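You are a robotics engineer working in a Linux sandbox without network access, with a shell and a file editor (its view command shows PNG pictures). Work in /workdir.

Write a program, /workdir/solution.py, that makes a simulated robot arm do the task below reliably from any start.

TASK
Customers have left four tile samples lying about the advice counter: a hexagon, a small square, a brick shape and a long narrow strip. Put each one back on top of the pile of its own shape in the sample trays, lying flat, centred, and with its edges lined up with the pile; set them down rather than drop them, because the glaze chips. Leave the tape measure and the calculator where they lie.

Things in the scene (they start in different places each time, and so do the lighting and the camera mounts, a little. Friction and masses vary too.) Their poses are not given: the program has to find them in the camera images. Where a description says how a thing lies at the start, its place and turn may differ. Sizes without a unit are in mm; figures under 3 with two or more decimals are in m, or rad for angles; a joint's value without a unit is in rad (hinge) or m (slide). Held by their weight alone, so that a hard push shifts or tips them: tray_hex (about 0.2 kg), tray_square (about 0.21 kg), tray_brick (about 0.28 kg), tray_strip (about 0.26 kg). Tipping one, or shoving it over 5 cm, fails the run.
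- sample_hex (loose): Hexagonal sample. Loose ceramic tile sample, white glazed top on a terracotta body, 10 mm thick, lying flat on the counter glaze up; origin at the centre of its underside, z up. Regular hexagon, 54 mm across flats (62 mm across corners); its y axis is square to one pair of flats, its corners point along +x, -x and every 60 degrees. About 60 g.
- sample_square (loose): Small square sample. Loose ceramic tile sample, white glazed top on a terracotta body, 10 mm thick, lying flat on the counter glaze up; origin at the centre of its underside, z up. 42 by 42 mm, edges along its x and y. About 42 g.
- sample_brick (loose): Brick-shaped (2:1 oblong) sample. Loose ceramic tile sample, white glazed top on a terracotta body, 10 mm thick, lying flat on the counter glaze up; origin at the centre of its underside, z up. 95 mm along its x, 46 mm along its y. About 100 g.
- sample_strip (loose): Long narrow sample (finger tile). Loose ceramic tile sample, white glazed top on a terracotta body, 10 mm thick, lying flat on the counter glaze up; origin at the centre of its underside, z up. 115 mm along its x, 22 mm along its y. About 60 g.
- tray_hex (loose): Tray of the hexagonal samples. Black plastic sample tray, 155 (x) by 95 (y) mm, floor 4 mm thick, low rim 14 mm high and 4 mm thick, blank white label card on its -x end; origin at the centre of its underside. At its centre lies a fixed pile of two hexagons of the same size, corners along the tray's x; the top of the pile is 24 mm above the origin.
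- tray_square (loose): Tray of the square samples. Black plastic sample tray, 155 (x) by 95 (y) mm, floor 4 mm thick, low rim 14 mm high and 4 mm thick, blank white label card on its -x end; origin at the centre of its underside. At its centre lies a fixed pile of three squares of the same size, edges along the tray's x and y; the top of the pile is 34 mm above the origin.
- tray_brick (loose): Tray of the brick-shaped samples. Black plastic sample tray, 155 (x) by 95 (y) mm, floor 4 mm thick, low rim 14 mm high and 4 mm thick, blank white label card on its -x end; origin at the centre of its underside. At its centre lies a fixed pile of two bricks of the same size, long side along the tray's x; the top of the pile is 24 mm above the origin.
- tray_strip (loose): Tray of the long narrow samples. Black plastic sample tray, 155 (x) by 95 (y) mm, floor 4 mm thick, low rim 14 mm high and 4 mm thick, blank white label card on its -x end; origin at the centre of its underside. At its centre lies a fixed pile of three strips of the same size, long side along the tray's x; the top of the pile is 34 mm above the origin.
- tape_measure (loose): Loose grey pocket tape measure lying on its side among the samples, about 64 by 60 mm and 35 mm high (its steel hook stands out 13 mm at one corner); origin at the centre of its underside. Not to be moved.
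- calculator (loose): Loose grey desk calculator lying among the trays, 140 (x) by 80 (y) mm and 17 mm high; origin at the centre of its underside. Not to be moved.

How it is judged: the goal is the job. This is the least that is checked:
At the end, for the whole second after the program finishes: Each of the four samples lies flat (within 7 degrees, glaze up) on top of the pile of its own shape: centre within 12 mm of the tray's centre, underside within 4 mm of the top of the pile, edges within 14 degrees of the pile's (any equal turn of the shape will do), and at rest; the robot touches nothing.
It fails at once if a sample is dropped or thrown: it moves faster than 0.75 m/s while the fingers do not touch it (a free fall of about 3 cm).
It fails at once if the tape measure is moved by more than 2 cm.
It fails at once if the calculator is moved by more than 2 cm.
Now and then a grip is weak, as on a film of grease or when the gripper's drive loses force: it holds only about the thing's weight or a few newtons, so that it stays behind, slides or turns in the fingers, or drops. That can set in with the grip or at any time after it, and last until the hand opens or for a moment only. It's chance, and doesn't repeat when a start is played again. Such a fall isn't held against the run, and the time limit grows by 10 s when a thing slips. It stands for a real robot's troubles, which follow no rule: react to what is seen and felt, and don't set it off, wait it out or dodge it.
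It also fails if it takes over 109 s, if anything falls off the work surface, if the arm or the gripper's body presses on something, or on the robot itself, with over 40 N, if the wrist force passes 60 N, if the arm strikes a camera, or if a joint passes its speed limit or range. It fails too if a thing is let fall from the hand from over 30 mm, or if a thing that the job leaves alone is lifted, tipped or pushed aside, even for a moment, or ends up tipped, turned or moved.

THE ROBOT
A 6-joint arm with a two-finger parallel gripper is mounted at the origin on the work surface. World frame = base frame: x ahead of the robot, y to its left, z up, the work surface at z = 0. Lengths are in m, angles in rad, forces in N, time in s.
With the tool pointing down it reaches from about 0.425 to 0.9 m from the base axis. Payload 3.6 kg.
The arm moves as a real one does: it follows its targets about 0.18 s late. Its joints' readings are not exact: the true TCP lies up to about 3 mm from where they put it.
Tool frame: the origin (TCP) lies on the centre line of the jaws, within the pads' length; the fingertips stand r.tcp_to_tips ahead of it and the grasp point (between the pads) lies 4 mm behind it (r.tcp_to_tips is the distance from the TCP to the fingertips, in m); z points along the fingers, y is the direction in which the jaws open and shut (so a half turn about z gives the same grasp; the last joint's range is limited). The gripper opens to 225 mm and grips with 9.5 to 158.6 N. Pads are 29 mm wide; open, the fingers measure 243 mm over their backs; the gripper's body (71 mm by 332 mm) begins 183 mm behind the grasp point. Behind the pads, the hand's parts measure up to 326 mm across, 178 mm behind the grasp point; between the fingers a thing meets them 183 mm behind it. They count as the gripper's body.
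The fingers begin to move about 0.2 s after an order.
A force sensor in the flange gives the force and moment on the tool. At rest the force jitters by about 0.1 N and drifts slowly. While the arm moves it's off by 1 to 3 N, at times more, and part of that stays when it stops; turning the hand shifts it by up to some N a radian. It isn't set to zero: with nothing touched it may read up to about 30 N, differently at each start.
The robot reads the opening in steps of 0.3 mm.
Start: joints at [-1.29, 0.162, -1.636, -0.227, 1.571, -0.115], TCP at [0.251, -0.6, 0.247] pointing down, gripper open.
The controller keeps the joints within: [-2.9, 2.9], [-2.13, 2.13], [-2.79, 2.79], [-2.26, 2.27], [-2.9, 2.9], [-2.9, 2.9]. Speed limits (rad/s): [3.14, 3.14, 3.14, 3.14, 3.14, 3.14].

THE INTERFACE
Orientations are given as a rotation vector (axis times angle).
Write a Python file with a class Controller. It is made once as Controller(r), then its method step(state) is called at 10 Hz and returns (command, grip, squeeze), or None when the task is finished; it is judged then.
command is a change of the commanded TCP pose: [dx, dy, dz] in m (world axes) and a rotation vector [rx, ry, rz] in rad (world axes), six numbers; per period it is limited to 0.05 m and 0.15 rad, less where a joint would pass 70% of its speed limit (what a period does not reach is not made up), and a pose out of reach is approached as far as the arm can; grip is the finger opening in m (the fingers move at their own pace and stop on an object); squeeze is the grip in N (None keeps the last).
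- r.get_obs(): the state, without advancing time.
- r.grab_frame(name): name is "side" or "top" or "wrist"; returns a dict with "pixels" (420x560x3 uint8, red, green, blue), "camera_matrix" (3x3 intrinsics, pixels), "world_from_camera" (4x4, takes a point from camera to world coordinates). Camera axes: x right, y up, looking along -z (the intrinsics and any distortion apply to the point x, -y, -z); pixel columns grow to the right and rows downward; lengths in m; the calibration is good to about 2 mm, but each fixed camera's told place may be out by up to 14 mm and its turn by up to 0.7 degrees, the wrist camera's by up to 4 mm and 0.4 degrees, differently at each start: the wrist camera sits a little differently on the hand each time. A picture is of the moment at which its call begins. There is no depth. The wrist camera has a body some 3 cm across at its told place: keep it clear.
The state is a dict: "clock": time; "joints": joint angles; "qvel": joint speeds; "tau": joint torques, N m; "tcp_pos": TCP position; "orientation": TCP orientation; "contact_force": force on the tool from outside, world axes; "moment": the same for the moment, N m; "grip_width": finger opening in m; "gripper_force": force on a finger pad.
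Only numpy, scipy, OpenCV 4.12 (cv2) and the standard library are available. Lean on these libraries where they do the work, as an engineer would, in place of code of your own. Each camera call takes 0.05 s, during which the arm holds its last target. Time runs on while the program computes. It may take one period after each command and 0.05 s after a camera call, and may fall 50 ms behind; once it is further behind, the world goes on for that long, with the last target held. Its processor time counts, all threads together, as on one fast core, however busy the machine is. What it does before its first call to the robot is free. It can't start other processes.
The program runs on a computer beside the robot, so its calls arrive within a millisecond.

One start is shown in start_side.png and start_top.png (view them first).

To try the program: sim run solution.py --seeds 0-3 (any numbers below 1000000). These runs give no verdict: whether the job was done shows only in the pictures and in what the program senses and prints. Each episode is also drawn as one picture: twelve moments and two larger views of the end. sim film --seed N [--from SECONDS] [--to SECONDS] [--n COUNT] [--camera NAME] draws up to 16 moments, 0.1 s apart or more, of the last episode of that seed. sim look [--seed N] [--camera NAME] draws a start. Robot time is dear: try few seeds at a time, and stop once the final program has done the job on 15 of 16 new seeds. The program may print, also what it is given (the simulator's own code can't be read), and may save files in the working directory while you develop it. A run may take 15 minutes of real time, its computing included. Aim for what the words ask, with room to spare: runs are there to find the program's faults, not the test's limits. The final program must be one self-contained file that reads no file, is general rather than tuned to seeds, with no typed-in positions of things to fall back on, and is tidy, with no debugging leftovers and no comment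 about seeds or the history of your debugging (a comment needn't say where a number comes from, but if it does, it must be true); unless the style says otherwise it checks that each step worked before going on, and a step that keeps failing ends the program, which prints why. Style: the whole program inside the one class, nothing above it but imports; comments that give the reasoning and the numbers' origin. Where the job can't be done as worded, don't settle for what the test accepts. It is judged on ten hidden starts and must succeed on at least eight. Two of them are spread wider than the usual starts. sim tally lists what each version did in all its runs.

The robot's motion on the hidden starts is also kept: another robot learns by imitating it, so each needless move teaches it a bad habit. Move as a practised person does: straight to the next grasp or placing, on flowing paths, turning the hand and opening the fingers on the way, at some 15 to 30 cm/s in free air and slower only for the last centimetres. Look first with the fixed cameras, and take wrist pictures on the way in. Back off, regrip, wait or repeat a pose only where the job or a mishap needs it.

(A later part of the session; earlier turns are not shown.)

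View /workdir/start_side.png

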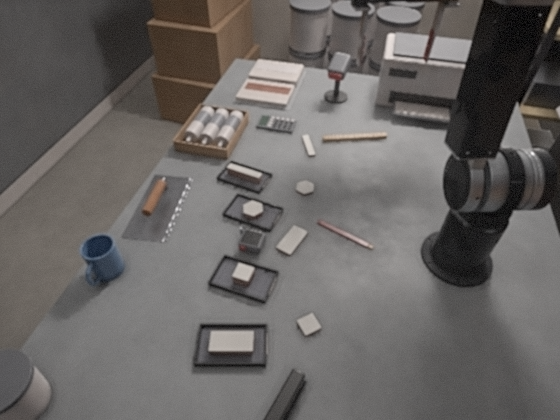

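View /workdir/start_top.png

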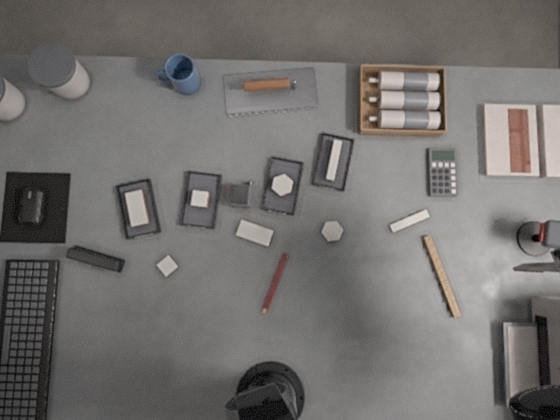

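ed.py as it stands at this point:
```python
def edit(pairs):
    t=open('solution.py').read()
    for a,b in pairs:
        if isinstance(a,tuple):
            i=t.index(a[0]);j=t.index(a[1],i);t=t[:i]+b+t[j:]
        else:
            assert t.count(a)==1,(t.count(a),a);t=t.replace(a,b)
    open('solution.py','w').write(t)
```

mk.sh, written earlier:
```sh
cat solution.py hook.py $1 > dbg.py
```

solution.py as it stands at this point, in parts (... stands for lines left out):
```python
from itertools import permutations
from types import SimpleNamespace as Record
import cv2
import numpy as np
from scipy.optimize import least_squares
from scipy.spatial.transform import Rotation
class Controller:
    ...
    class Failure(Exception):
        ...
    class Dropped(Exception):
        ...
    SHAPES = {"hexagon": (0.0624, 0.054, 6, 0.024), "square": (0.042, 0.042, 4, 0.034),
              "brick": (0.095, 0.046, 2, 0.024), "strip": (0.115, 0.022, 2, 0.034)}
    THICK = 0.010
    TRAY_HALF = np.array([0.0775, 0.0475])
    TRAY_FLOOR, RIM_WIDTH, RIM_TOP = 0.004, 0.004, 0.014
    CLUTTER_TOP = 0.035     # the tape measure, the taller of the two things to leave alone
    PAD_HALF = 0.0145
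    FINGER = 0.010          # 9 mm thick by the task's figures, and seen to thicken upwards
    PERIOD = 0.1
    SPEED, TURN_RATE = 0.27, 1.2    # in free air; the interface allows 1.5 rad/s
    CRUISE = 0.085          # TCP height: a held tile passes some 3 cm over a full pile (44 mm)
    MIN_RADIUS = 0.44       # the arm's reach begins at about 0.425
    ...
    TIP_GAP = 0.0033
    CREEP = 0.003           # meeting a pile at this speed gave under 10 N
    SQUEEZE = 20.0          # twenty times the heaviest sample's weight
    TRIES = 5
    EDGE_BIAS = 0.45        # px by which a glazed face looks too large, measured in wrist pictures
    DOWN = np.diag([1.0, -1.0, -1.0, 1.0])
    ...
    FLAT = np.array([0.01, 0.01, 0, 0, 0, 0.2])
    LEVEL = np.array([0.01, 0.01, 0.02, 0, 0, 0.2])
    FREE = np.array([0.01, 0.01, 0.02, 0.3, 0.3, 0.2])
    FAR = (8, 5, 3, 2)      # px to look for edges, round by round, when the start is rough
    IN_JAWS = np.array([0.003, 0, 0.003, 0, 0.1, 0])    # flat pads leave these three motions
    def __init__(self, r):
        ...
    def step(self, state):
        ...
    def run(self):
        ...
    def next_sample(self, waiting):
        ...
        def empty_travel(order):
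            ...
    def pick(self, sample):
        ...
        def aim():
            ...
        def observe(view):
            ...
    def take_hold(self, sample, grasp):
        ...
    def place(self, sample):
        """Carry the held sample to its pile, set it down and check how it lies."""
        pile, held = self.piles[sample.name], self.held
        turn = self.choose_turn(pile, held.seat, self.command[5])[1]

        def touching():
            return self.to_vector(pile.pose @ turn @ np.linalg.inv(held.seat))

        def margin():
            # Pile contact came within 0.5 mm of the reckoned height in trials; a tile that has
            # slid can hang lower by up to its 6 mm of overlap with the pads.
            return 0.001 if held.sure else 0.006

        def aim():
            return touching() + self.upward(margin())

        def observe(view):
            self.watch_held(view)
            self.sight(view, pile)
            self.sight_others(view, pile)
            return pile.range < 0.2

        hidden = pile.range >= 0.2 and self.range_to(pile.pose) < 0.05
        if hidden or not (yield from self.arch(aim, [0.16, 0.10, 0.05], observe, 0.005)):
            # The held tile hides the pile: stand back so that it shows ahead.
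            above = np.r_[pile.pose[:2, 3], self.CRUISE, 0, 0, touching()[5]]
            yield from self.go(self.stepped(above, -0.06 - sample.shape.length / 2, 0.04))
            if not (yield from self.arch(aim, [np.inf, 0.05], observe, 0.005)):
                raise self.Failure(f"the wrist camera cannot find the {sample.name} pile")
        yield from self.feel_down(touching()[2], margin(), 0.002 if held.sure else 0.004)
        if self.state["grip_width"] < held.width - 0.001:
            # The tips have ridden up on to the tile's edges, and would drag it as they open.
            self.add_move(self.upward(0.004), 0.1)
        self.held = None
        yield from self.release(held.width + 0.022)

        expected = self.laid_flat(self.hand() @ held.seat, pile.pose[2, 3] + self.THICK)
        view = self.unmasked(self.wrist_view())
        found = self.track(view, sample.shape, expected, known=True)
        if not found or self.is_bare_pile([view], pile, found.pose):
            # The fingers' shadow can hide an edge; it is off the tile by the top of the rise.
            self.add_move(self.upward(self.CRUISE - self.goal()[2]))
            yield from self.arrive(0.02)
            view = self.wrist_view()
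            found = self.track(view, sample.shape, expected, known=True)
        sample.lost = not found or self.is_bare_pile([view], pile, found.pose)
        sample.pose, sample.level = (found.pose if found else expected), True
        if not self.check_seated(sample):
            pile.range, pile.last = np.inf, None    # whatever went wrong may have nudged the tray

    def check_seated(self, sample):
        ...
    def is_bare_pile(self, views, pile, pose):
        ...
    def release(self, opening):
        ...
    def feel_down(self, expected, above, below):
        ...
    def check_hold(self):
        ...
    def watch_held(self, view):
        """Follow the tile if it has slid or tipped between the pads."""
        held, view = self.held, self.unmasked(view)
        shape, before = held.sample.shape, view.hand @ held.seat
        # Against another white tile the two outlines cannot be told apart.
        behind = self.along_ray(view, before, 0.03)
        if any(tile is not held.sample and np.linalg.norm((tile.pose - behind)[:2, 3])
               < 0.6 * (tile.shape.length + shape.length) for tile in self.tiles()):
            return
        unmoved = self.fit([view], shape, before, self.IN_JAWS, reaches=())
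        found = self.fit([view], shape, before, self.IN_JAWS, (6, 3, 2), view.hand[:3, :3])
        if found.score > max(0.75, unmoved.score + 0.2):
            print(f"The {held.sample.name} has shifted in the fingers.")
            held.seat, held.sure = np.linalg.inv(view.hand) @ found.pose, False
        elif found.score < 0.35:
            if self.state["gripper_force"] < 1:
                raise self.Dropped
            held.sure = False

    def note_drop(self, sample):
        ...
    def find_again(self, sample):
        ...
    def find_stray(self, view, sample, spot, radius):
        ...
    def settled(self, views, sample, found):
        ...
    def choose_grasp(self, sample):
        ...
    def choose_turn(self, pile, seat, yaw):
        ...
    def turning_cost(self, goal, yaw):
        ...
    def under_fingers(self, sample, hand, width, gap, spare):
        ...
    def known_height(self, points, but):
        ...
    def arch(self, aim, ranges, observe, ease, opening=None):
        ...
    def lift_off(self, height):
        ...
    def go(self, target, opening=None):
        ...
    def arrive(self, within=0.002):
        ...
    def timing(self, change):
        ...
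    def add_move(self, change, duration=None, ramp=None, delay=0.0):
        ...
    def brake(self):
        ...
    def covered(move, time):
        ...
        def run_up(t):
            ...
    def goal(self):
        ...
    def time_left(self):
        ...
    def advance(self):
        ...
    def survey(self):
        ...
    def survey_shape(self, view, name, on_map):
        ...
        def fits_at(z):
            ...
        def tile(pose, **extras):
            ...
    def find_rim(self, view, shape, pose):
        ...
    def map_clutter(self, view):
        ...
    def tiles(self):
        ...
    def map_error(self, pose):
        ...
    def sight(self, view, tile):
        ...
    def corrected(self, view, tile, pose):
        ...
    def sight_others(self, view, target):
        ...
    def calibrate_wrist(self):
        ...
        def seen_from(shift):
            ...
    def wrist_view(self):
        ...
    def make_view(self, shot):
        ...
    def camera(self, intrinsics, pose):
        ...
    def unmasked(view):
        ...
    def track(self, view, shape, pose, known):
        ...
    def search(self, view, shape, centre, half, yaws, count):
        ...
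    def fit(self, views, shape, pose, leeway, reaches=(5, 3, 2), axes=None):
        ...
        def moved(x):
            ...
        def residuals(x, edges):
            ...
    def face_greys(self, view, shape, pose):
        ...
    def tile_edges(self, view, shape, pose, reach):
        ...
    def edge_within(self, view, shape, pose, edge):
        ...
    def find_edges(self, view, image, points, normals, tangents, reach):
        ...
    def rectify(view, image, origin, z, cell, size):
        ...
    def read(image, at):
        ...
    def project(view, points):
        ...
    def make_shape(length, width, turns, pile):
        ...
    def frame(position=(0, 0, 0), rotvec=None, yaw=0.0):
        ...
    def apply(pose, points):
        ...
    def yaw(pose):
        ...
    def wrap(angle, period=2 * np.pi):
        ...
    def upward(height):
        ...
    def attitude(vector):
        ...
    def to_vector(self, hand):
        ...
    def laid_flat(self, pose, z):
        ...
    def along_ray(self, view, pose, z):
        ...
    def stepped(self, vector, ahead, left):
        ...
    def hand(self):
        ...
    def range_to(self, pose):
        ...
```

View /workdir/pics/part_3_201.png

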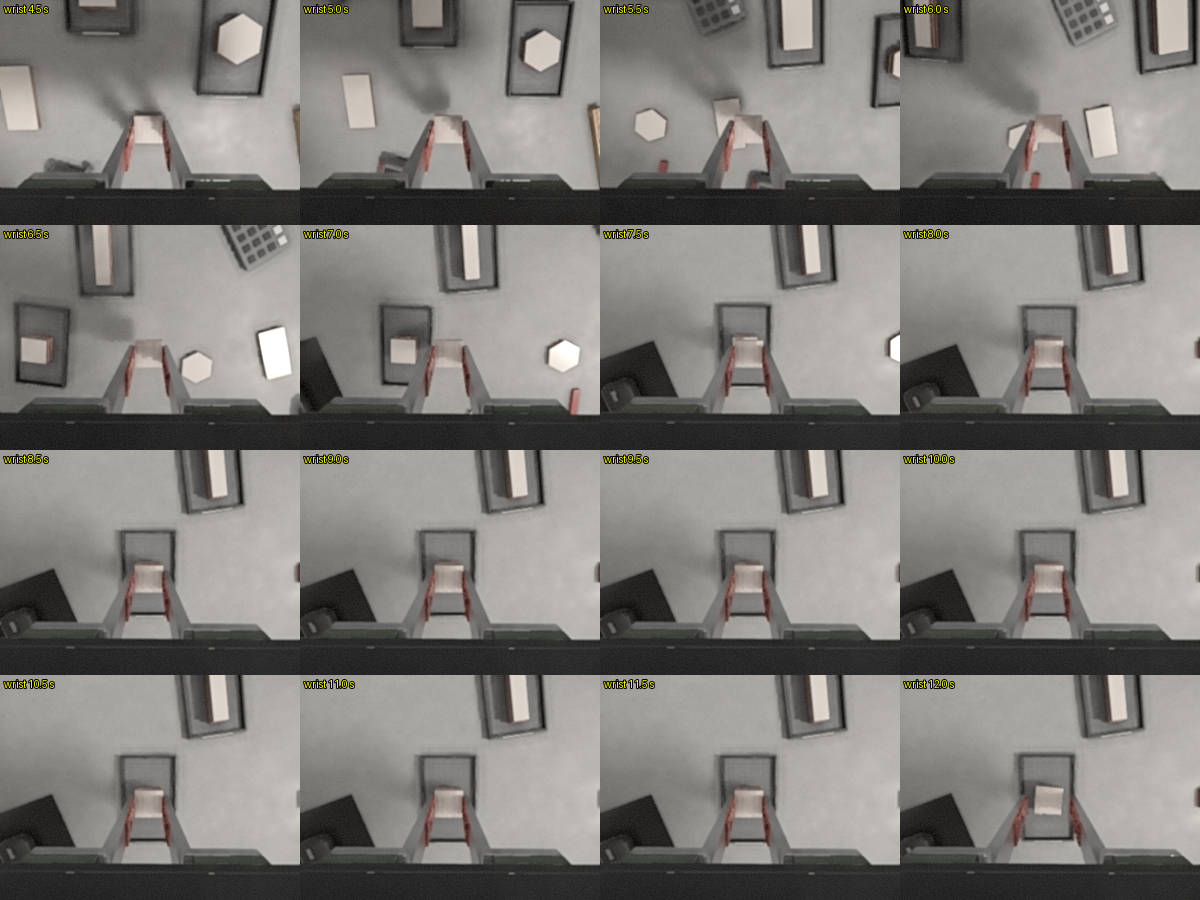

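```bash
cd /workdir && cat hook.py && cat > wh.py <<'EOF'

_B3=Controller
class Controller(_B3):
    def take_hold(s,sample,grasp):
        super().take_hold(sample,grasp);s.seat0=s.held.seat.copy()
    def watch_held(s,view):
        h=s.held;v=s.unmasked(view);b=view.hand@h.seat
        u=s.fit([v],h.sample.shape,b,s.IN_JAWS,reaches=());f=s.fit([v],h.sample.shape,b,s.IN_JAWS,(6,3,2),view.hand[:3,:3])
        d=np.linalg.inv(view.hand)@f.pose-s.seat0
        print('  wh %.1f %s un %.2f f %.2f weak %.2f'%(s.state['clock'],h.sample.name,u.score,f.score,f.weakest),np.round(d[:3,3]*1e3,1),'F %.1f w %.1f'%(s.state['gripper_force'],s.state['grip_width']*1e3))
        super().watch_held(view)
EOF
sh mk.sh wh.py; sim run dbg.py --seeds 201 | tail -40
```

```text

import pickle as _pk, time as _tm
_Base=Controller
class Controller(_Base):
    def __init__(s,r):
        s.L=[];s.V=[];s.E=[];s.id=None
        super().__init__(r)
    def dump(s): _pk.dump((s.L,[(t,v.pixels,v.matrix,v.centre,v.focal,getattr(v,'hand',None),v.clear) for t,v in s.V],s.E),open('/workdir/data/r_%s.pkl'%s.id,'wb'))
    def make_view(s,shot):
        v=super().make_view(shot)
        if s.id is None: s.id='%d'%(shot['world_from_camera'][0,3]*1e5);print('id',s.id)
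        s.V.append((s.state['clock'],v));return v
    def sight(s,view,tile):
        p=tile.pose.copy();ok=super().sight(view,tile)
        s.E.append((s.state['clock'],tile.name,'S' if hasattr(tile,'done') else 'P',ok,s.range_to(p),(tile.pose-p)[:3,3]*1e3,np.degrees(s.wrap(s.yaw(tile.pose)-s.yaw(p))),tile.pose.copy()));return ok
    def step(s,st):
        t=_tm.process_time()
        try: out=super().step(st)
        except Exception: s.dump();raise
        s.L.append((st,s.command.copy(),s.grip,s.squeeze,s.held is not None,_tm.process_time()-t))
        if out is None:
            s.dump();print('lag %.1f twist %.1f pairs %d'%(s.lag*1e3,s.twist*1e3,len(s.pairs)))
        return out
seed 201: ran (31.95 s, 0.65 s of it while the program computed)
  peaks (forces smoothed over 0.04 s; joint_speed as a share of its limit): {'wrist_N': 5.71, 'joint_speed': 0.31}
  printed:
    id 36210
      wh 6.7 square un 0.79 f 0.87 weak 0.79 [-1.2 -0.   3.2] F 20.0 w 41.6
      wh 6.9 square un 0.82 f 0.89 weak 0.79 [-1.2  0.   3.3] F 20.0 w 41.6
      wh 7.2 square un 0.82 f 0.89 weak 0.83 [-1.3  0.   3.5] F 20.0 w 41.6
    The square lies on its pile, 0.8 mm off centre and 0.7 degrees askew.
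      wh 13.7 strip un 0.80 f 0.85 weak 0.64 [-0.8  0.   2.9] F 20.0 w 21.6
      wh 14.0 strip un 0.76 f 0.84 weak 0.62 [-0.5  0.   0.4] F 20.0 w 21.6
      wh 14.2 strip un 0.80 f 0.86 weak 0.71 [-0.4  0.  -0. ] F 20.0 w 21.6
    The strip lies on its pile, 0.3 mm off centre and 0.1 degrees askew.
      wh 20.9 hexagon un 0.68 f 0.77 weak 0.00 [-1.  -0.   2.7] F 20.0 w 53.7
      wh 21.2 hexagon un 0.72 f 0.85 weak 0.51 [-1.3  0.   3.2] F 20.0 w 53.7
      wh 21.4 hexagon un 0.73 f 0.79 weak 0.24 [-1. -0.  3.] F 20.0 w 53.7
    The hexagon lies on its pile, 0.4 mm off centre and 0.1 degrees askew.
      wh 27.4 brick un 0.76 f 0.83 weak 0.58 [-0.8  0.   2. ] F 20.0 w 45.7
      wh 27.6 brick un 0.86 f 0.90 weak 0.77 [-0.6 -0.   2. ] F 20.0 w 45.7
      wh 27.9 brick un 0.74 f 0.77 weak 0.47 [-0.4  0.   1.3] F 20.0 w 45.7
    The brick lies on its pile, 0.4 mm off centre and 0.0 degrees askew.
    All four samples are on their piles after 30.6 s.
    lag -0.6 twist 4.6 pairs 22
seed 201 drawn, picture: /workdir/pics/film_59_201.png
1 run
```

```bash
cd /workdir && cat > e3.py <<'EOF'
from ed import edit
edit([
('''        turn = self.choose_turn(pile, held.seat, self.command[5])[1]

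        def touching():
            return self.to_vector(pile.pose @ turn @ np.linalg.inv(held.seat))
''','''        gripped = held.seat
        turn = self.choose_turn(pile, gripped, self.command[5])[1]

        def touching(seat):
            return self.to_vector(pile.pose @ turn @ np.linalg.inv(seat))
'''),
('''            return touching() + self.upward(margin())''','''            return touching(held.seat) + self.upward(margin())'''),
('''self.CRUISE, 0, 0, touching()[5]]''','''self.CRUISE, 0, 0, aim()[5]]'''),
('''        yield from self.feel_down(touching()[2], margin(), 0.002 if held.sure else 0.004)
''','''        # The eye overrates a slide by up to 3 mm, so feel on to the depth of the first grip.
        height = touching(held.seat)[2]
        below = max(height - touching(gripped)[2] + 0.002, 0.002 if held.sure else 0.004)
        yield from self.feel_down(height, margin(), below)
'''),
])
EOF
python3 e3.py; python3 -m pyflakes solution.py; awk 'length>100{print FILENAME": "FNR}' solution.py; grep -n "touching" solution.py
cat > ends.py <<'EOF'
import sys,cv2,numpy as np
ims=[]
for f in sys.argv[1:]:
    im=cv2.imread(f);e=im[675:].copy();s=cv2.resize(im[:225,:300],(600,450));e=np.hstack([s,e]);cv2.putText(e,f[-7:-4],(5,440),0,1,(0,255,255),2);ims.append(e)
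cv2.imwrite('pics/ends.png',np.vstack(ims))
EOF
python3 ends.py pics/film_58_20[023].png
```

View /workdir/pics/ends.png

```text
192:        def touching(seat):
201:            return touching(held.seat) + self.upward(margin())
217:        height = touching(held.seat)[2]
218:        below = max(height - touching(gripped)[2] + 0.002, 0.002 if held.sure else 0.004)
```

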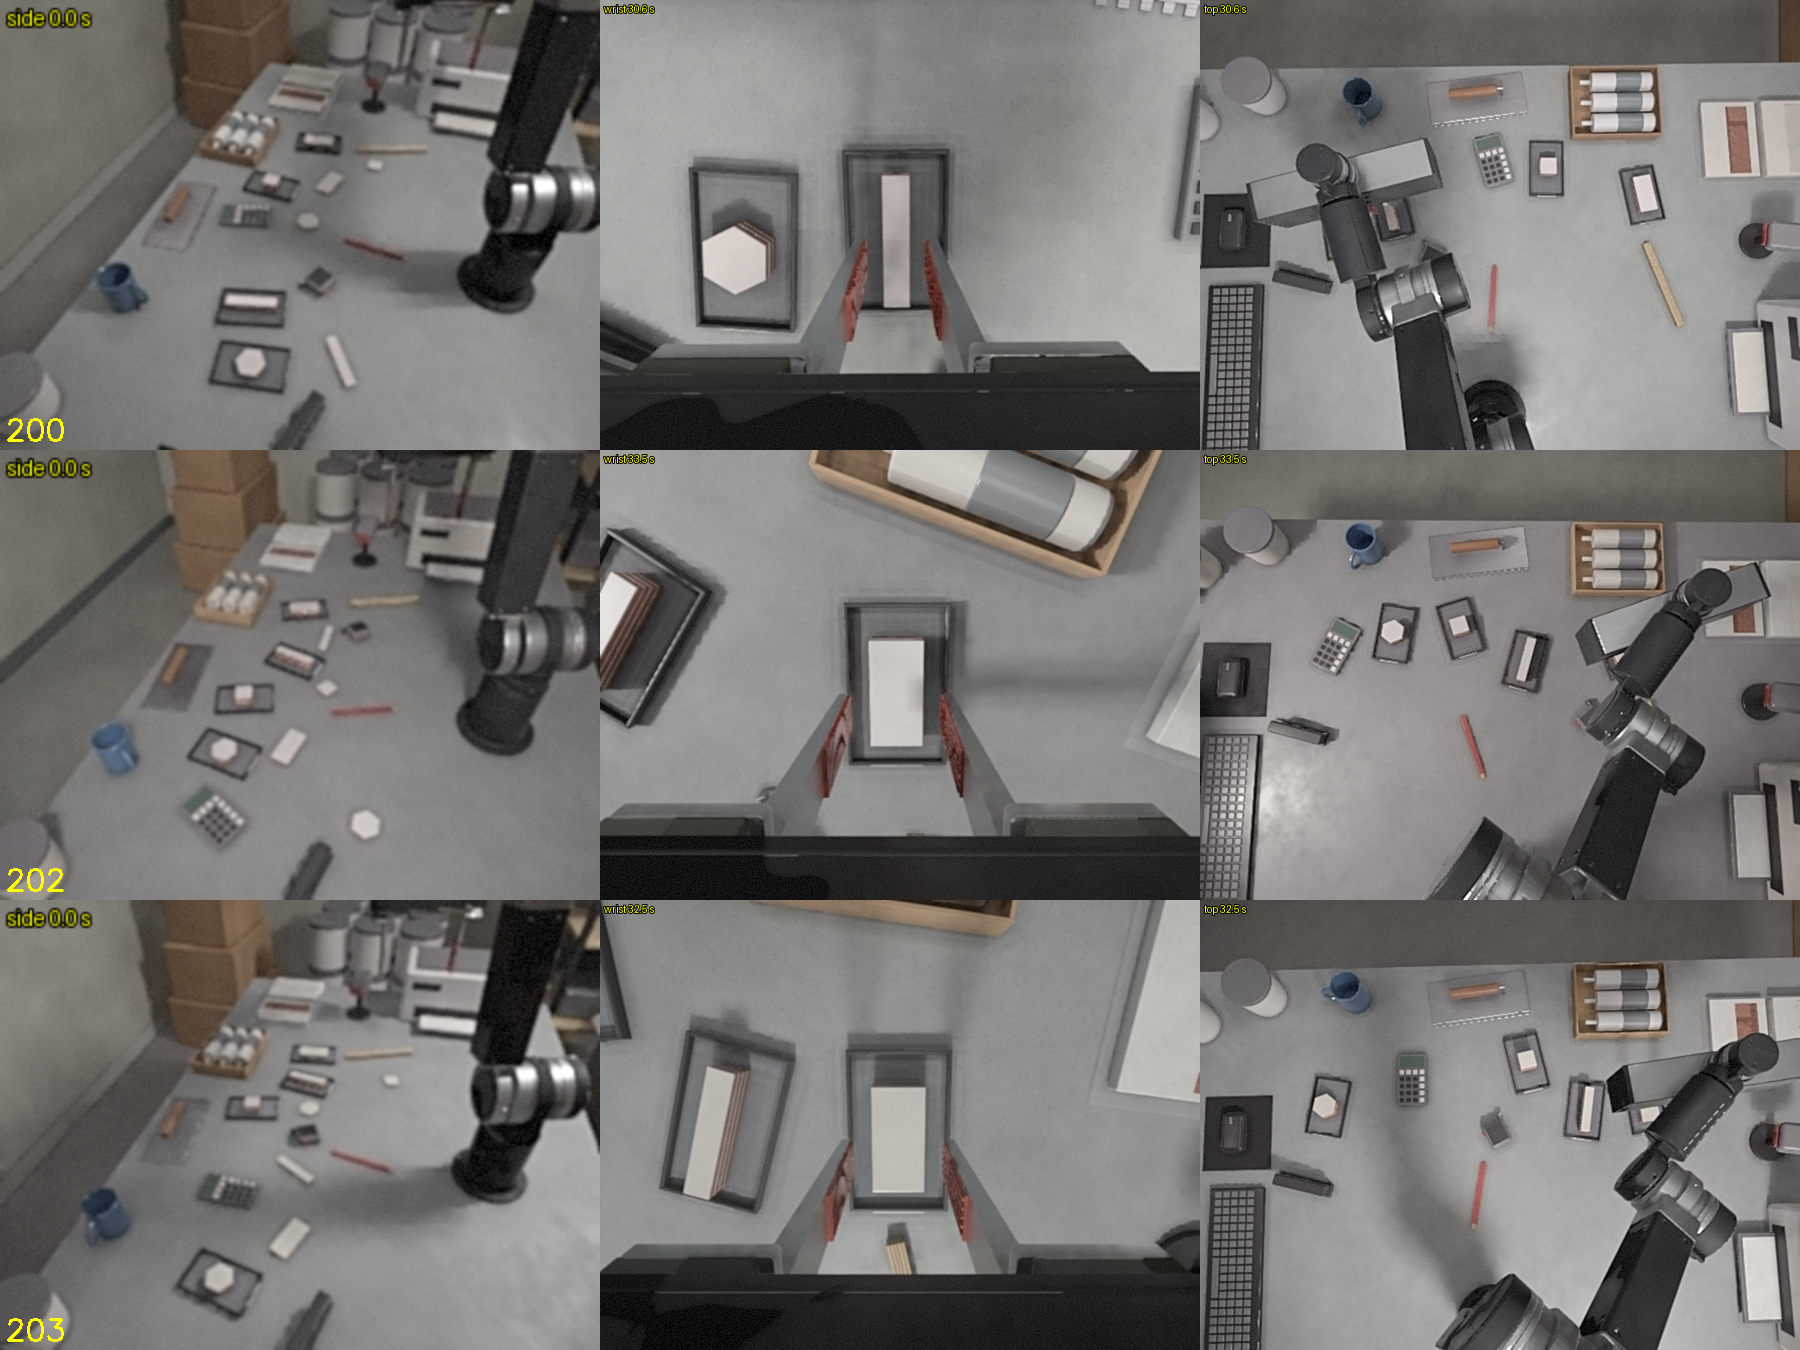

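```bash
cd /workdir && sed -i 's/overrates a slide by up to 3 mm/overrates a slide by some 3 mm/' solution.py && md5sum solution.py && sim run solution.py --seeds 204-207 2>&1 | tee out.txt | tail -60; python3 ends.py $(grep -o '/workdir/pics/film.*png' out.txt)
```

View /workdir/pics/ends.png

```text
58cc41b3bcb5760b5b05d4d4ced79f13  solution.py
seed 204: ran (32.05 s, 0.7 s of it while the program computed)
  peaks (forces smoothed over 0.04 s; joint_speed as a share of its limit): {'wrist_N': 5.76, 'joint_speed': 0.5}
  printed:
    The square lies on its pile, 0.6 mm off centre and 0.4 degrees askew.
    The brick lies on its pile, 0.3 mm off centre and 0.1 degrees askew.
    The strip lies on its pile, 0.2 mm off centre and 0.2 degrees askew.
    The hexagon lies on its pile, 0.2 mm off centre and 0.0 degrees askew.
    All four samples are on their piles after 30.8 s.
seed 205: ran (28.97 s, 0.68 s of it while the program computed)
  peaks (forces smoothed over 0.04 s; joint_speed as a share of its limit): {'wrist_N': 5.49, 'joint_speed': 0.28}
  printed:
    The hexagon lies on its pile, 0.4 mm off centre and 0.0 degrees askew.
    The brick lies on its pile, 0.1 mm off centre and 0.1 degrees askew.
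    The strip lies on its pile, 0.3 mm off centre and 0.0 degrees askew.
    The square lies on its pile, 0.7 mm off centre and 0.6 degrees askew.
    All four samples are on their piles after 27.7 s.
seed 206: ran (32.69 s, 0.69 s of it while the program computed)
  peaks (forces smoothed over 0.04 s; joint_speed as a share of its limit): {'wrist_N': 5.61, 'joint_speed': 0.31}
  printed:
    The hexagon has shifted in the fingers.
    The hexagon lies on its pile, 1.8 mm off centre and 0.1 degrees askew.
    The brick lies on its pile, 0.6 mm off centre and 0.0 degrees askew.
    The square lies on its pile, 0.3 mm off centre and 0.1 degrees askew.
    The strip lies on its pile, 0.3 mm off centre and 0.2 degrees askew.
    All four samples are on their piles after 31.4 s.
seed 207: ran (30.57 s, 0.62 s of it while the program computed)
  peaks (forces smoothed over 0.04 s; joint_speed as a share of its limit): {'wrist_N': 7.34, 'joint_speed': 0.39}
  printed:
    The strip lies on its pile, 0.3 mm off centre and 0.1 degrees askew.
    The square lies on its pile, 0.3 mm off centre and 0.5 degrees askew.
    The hexagon lies on its pile, 0.3 mm off centre and 0.1 degrees askew.
    The brick lies on its pile, 0.7 mm off centre and 0.1 degrees askew.
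    All four samples are on their piles after 29.3 s.
seed 204 drawn, picture: /workdir/pics/film_63_204.png
seed 205 drawn, picture: /workdir/pics/film_63_205.png
seed 206 drawn, picture: /workdir/pics/film_63_206.png
seed 207 drawn, picture: /workdir/pics/film_63_207.png
4 run
```

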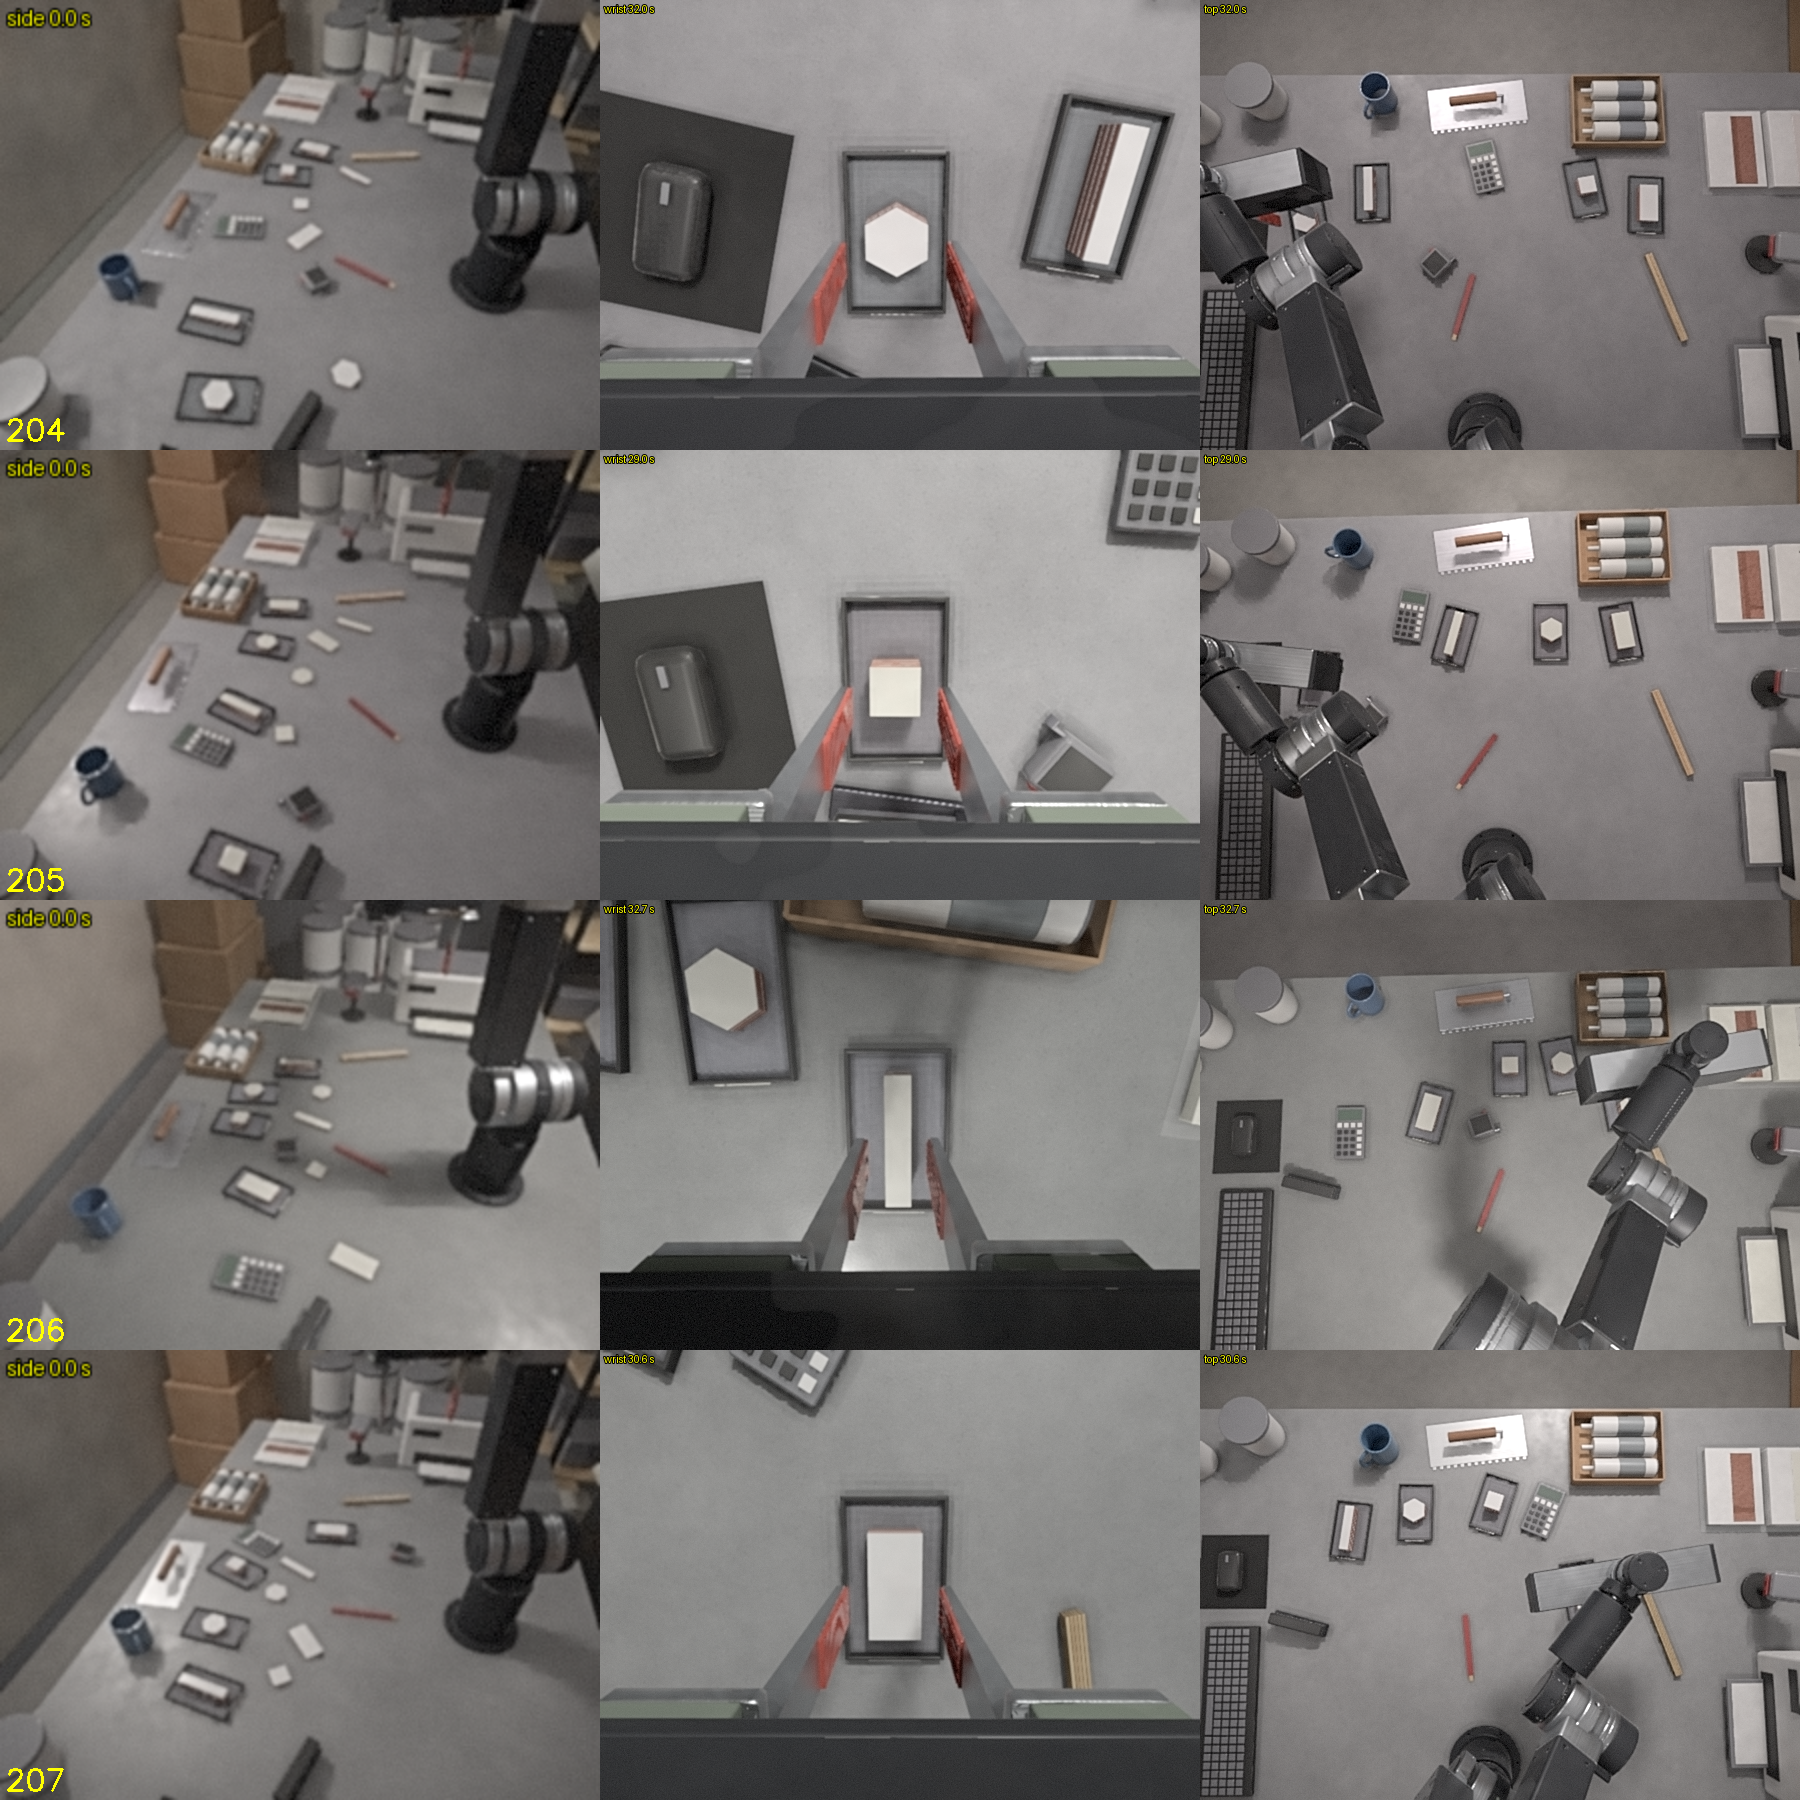

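```bash
cd /workdir && sim film --seed 206 --from 3 --to 10.5 --n 16 --camera wrist; sh mk.sh wh.py; sim run dbg.py --seeds 206 | tail -40
```

```text
picture: /workdir/pics/part_4_206.png
seed 206: ran (29.97 s, 0.68 s of it while the program computed)
  peaks (forces smoothed over 0.04 s; joint_speed as a share of its limit): {'wrist_N': 5.78, 'joint_speed': 0.31}
  printed:
    id 35882
      wh 5.1 hexagon un 0.71 f 0.90 weak 0.82 [-1.4  0.   3.5] F 20.0 w 53.7
      wh 5.4 hexagon un 0.92 f 0.99 weak 0.97 [-1.4 -0.   3.8] F 20.0 w 53.7
      wh 5.6 hexagon un 0.92 f 0.98 weak 0.96 [-1.3  0.   3.4] F 20.0 w 53.7
    The hexagon lies on its pile, 0.3 mm off centre and 0.2 degrees askew.
      wh 13.3 brick un 0.90 f 0.94 weak 0.88 [-0.6 -0.   2.8] F 20.0 w 45.7
      wh 13.5 brick un 0.86 f 0.88 weak 0.65 [-0.8 -0.   2.9] F 20.0 w 45.7
      wh 13.7 brick un 0.86 f 0.89 weak 0.66 [-0.9  0.   3.2] F 20.0 w 45.7
    The brick lies on its pile, 0.5 mm off centre and 0.0 degrees askew.
      wh 19.3 square un 0.90 f 0.91 weak 0.86 [-1.2 -0.   3.7] F 20.0 w 41.8
      wh 19.5 square un 0.91 f 0.94 weak 0.86 [-1.1 -0.   2.6] F 20.0 w 41.8
      wh 19.8 square un 0.92 f 0.96 weak 0.89 [-1.2 -0.   3.2] F 20.0 w 41.8
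    The square lies on its pile, 0.3 mm off centre and 0.2 degrees askew.
      wh 25.6 strip un 0.93 f 0.95 weak 0.88 [-1.   0.   4.3] F 20.0 w 21.6
      wh 25.7 strip un 0.94 f 0.96 weak 0.93 [-1.   0.   3.9] F 20.0 w 21.6
      wh 26.1 strip un 0.95 f 0.97 weak 0.93 [-0.8  0.   3.5] F 20.0 w 21.6
    The strip lies on its pile, 0.4 mm off centre and 0.1 degrees askew.
    All four samples are on their piles after 28.7 s.
    lag 5.7 twist 18.3 pairs 25
seed 206 drawn, picture: /workdir/pics/film_64_206.png
1 run
```

```bash
cd /workdir && cat > t9.py <<'EOF'
from rp import *
L,V,E=pickle.load(open('data/r_35882.pkl','rb'))
class R: tcp_to_tips=.008
c=Controller(R());t,px,M,ce,f,hand,cl=V[5]
v=Record(matrix=M)
for n,s in c.shapes.items():
    seat=np.linalg.inv(c.frame([0,0,-(c.THICK-c.TIP_GAP-.008)])@c.DOWN)
    def d(t,r=0):
        a=c.project(v,c.apply(hand@seat,s.corners));b=c.project(v,c.apply(hand@c.frame(np.array(t)*1e-3)@seat@c.frame(rotvec=[0,r,0]),s.corners))
        return '%.2f/%.2f'%(np.linalg.norm(a-b,axis=1).max(),np.linalg.norm((a-b).mean(0)))
    print(n,'false',d([-1.4,0,3.8]),d([-1,0,4.3]),d([-.6,0,2.8]),'slide3',d([-1.2,0,6.3]),'x2',d([.8,0,3.3]),'tip.1',d([-1.2,0,3.3],.1),d([-1.2,0,3.3],-.1))
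EOF
head -5 rp.py; sed -i '1a from types import SimpleNamespace as Record' t9.py; python3 t9.py
```

```text
import pickle,sys,numpy as np,cv2,time
from solution import Controller,Record
np.set_printoptions(precision=1,suppress=True,linewidth=200)
class R: tcp_to_tips=.008
def load(id):
hexagon false 0.70/0.19 0.99/0.48 0.71/0.37 slide3 1.74/1.00 x2 2.55/2.24 tip.1 1.10/0.33 1.97/0.01
square false 0.64/0.19 0.92/0.48 0.65/0.37 slide3 1.61/1.01 x2 2.47/2.24 tip.1 0.72/0.31 1.31/0.01
brick false 1.08/0.24 1.30/0.43 0.90/0.34 slide3 2.17/0.94 x2 2.71/2.21 tip.1 1.89/1.02 3.36/0.55
strip false 1.20/0.26 1.39/0.40 0.97/0.32 slide3 2.31/0.90 x2 2.78/2.19 tip.1 2.45/1.43 4.16/0.87
```

```bash
cd /workdir && cat > e4.py <<'EOF'
from ed import edit
edit([
('''        if found.score > max(0.75, unmoved.score + 0.2):
''','''        # In trials the lighting alone moved the corners by up to 1.4 px; a 3 mm slide gives 1.6.
        was, now = (self.project(view, self.apply(p, shape.corners)) for p in (before, found.pose))
        shifted = np.linalg.norm(now - was, axis=1).max() > 1.5
        if shifted and found.score > max(0.75, unmoved.score + 0.2):
'''),
])
EOF
python3 e4.py; python3 -m pyflakes solution.py; awk 'length>100{print FILENAME": "FNR}' solution.py; md5sum solution.py && sim run solution.py --seeds 208-211 2>&1 | tee out.txt | tail -60; python3 ends.py $(grep -o '/workdir/pics/film.*png' out.txt)
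```

View /workdir/pics/ends.png

```text
e8b41f0ece65adc6065d34460ed7b3fe  solution.py
seed 208: ran (28.62 s, 0.72 s of it while the program computed)
  peaks (forces smoothed over 0.04 s; joint_speed as a share of its limit): {'wrist_N': 5.8, 'joint_speed': 0.37}
  printed:
    The hexagon lies on its pile, 0.3 mm off centre and 0.9 degrees askew.
    The square lies on its pile, 0.7 mm off centre and 0.3 degrees askew.
    The brick lies on its pile, 0.3 mm off centre and 0.1 degrees askew.
    The strip lies on its pile, 0.5 mm off centre and 0.1 degrees askew.
    All four samples are on their piles after 27.3 s.
seed 209: ran (28.13 s, 0.63 s of it while the program computed)
  peaks (forces smoothed over 0.04 s; joint_speed as a share of its limit): {'wrist_N': 5.38, 'joint_speed': 0.32}
  printed:
    The hexagon lies on its pile, 0.3 mm off centre and 0.2 degrees askew.
    The square lies on its pile, 0.4 mm off centre and 0.1 degrees askew.
    The strip lies on its pile, 0.5 mm off centre and 0.0 degrees askew.
    The brick lies on its pile, 0.3 mm off centre and 0.1 degrees askew.
    All four samples are on their piles after 26.8 s.
seed 210: ran (29.6 s, 0.8 s of it while the program computed)
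  peaks (forces smoothed over 0.04 s; joint_speed as a share of its limit): {'wrist_N': 6.06, 'joint_speed': 0.34}
  printed:
    The brick lies on its pile, 0.6 mm off centre and 0.2 degrees askew.
    The strip lies on its pile, 0.2 mm off centre and 0.3 degrees askew.
    The square lies on its pile, 0.1 mm off centre and 0.3 degrees askew.
    The hexagon lies on its pile, 0.5 mm off centre and 0.5 degrees askew.
    All four samples are on their piles after 28.3 s.
seed 211: ran (31.8 s, 0.6 s of it while the program computed)
  peaks (forces smoothed over 0.04 s; joint_speed as a share of its limit): {'wrist_N': 5.71, 'joint_speed': 0.29}
  printed:
    The hexagon lies on its pile, 0.4 mm off centre and 0.5 degrees askew.
    The square lies on its pile, 0.5 mm off centre and 0.2 degrees askew.
    The strip lies on its pile, 0.5 mm off centre and 0.1 degrees askew.
    The brick lies on its pile, 0.5 mm off centre and 0.0 degrees askew.
    All four samples are on their piles after 30.5 s.
seed 208 drawn, picture: /workdir/pics/film_68_208.png
seed 209 drawn, picture: /workdir/pics/film_68_209.png
seed 210 drawn, picture: /workdir/pics/film_68_210.png
seed 211 drawn, picture: /workdir/pics/film_68_211.png
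4 run
```

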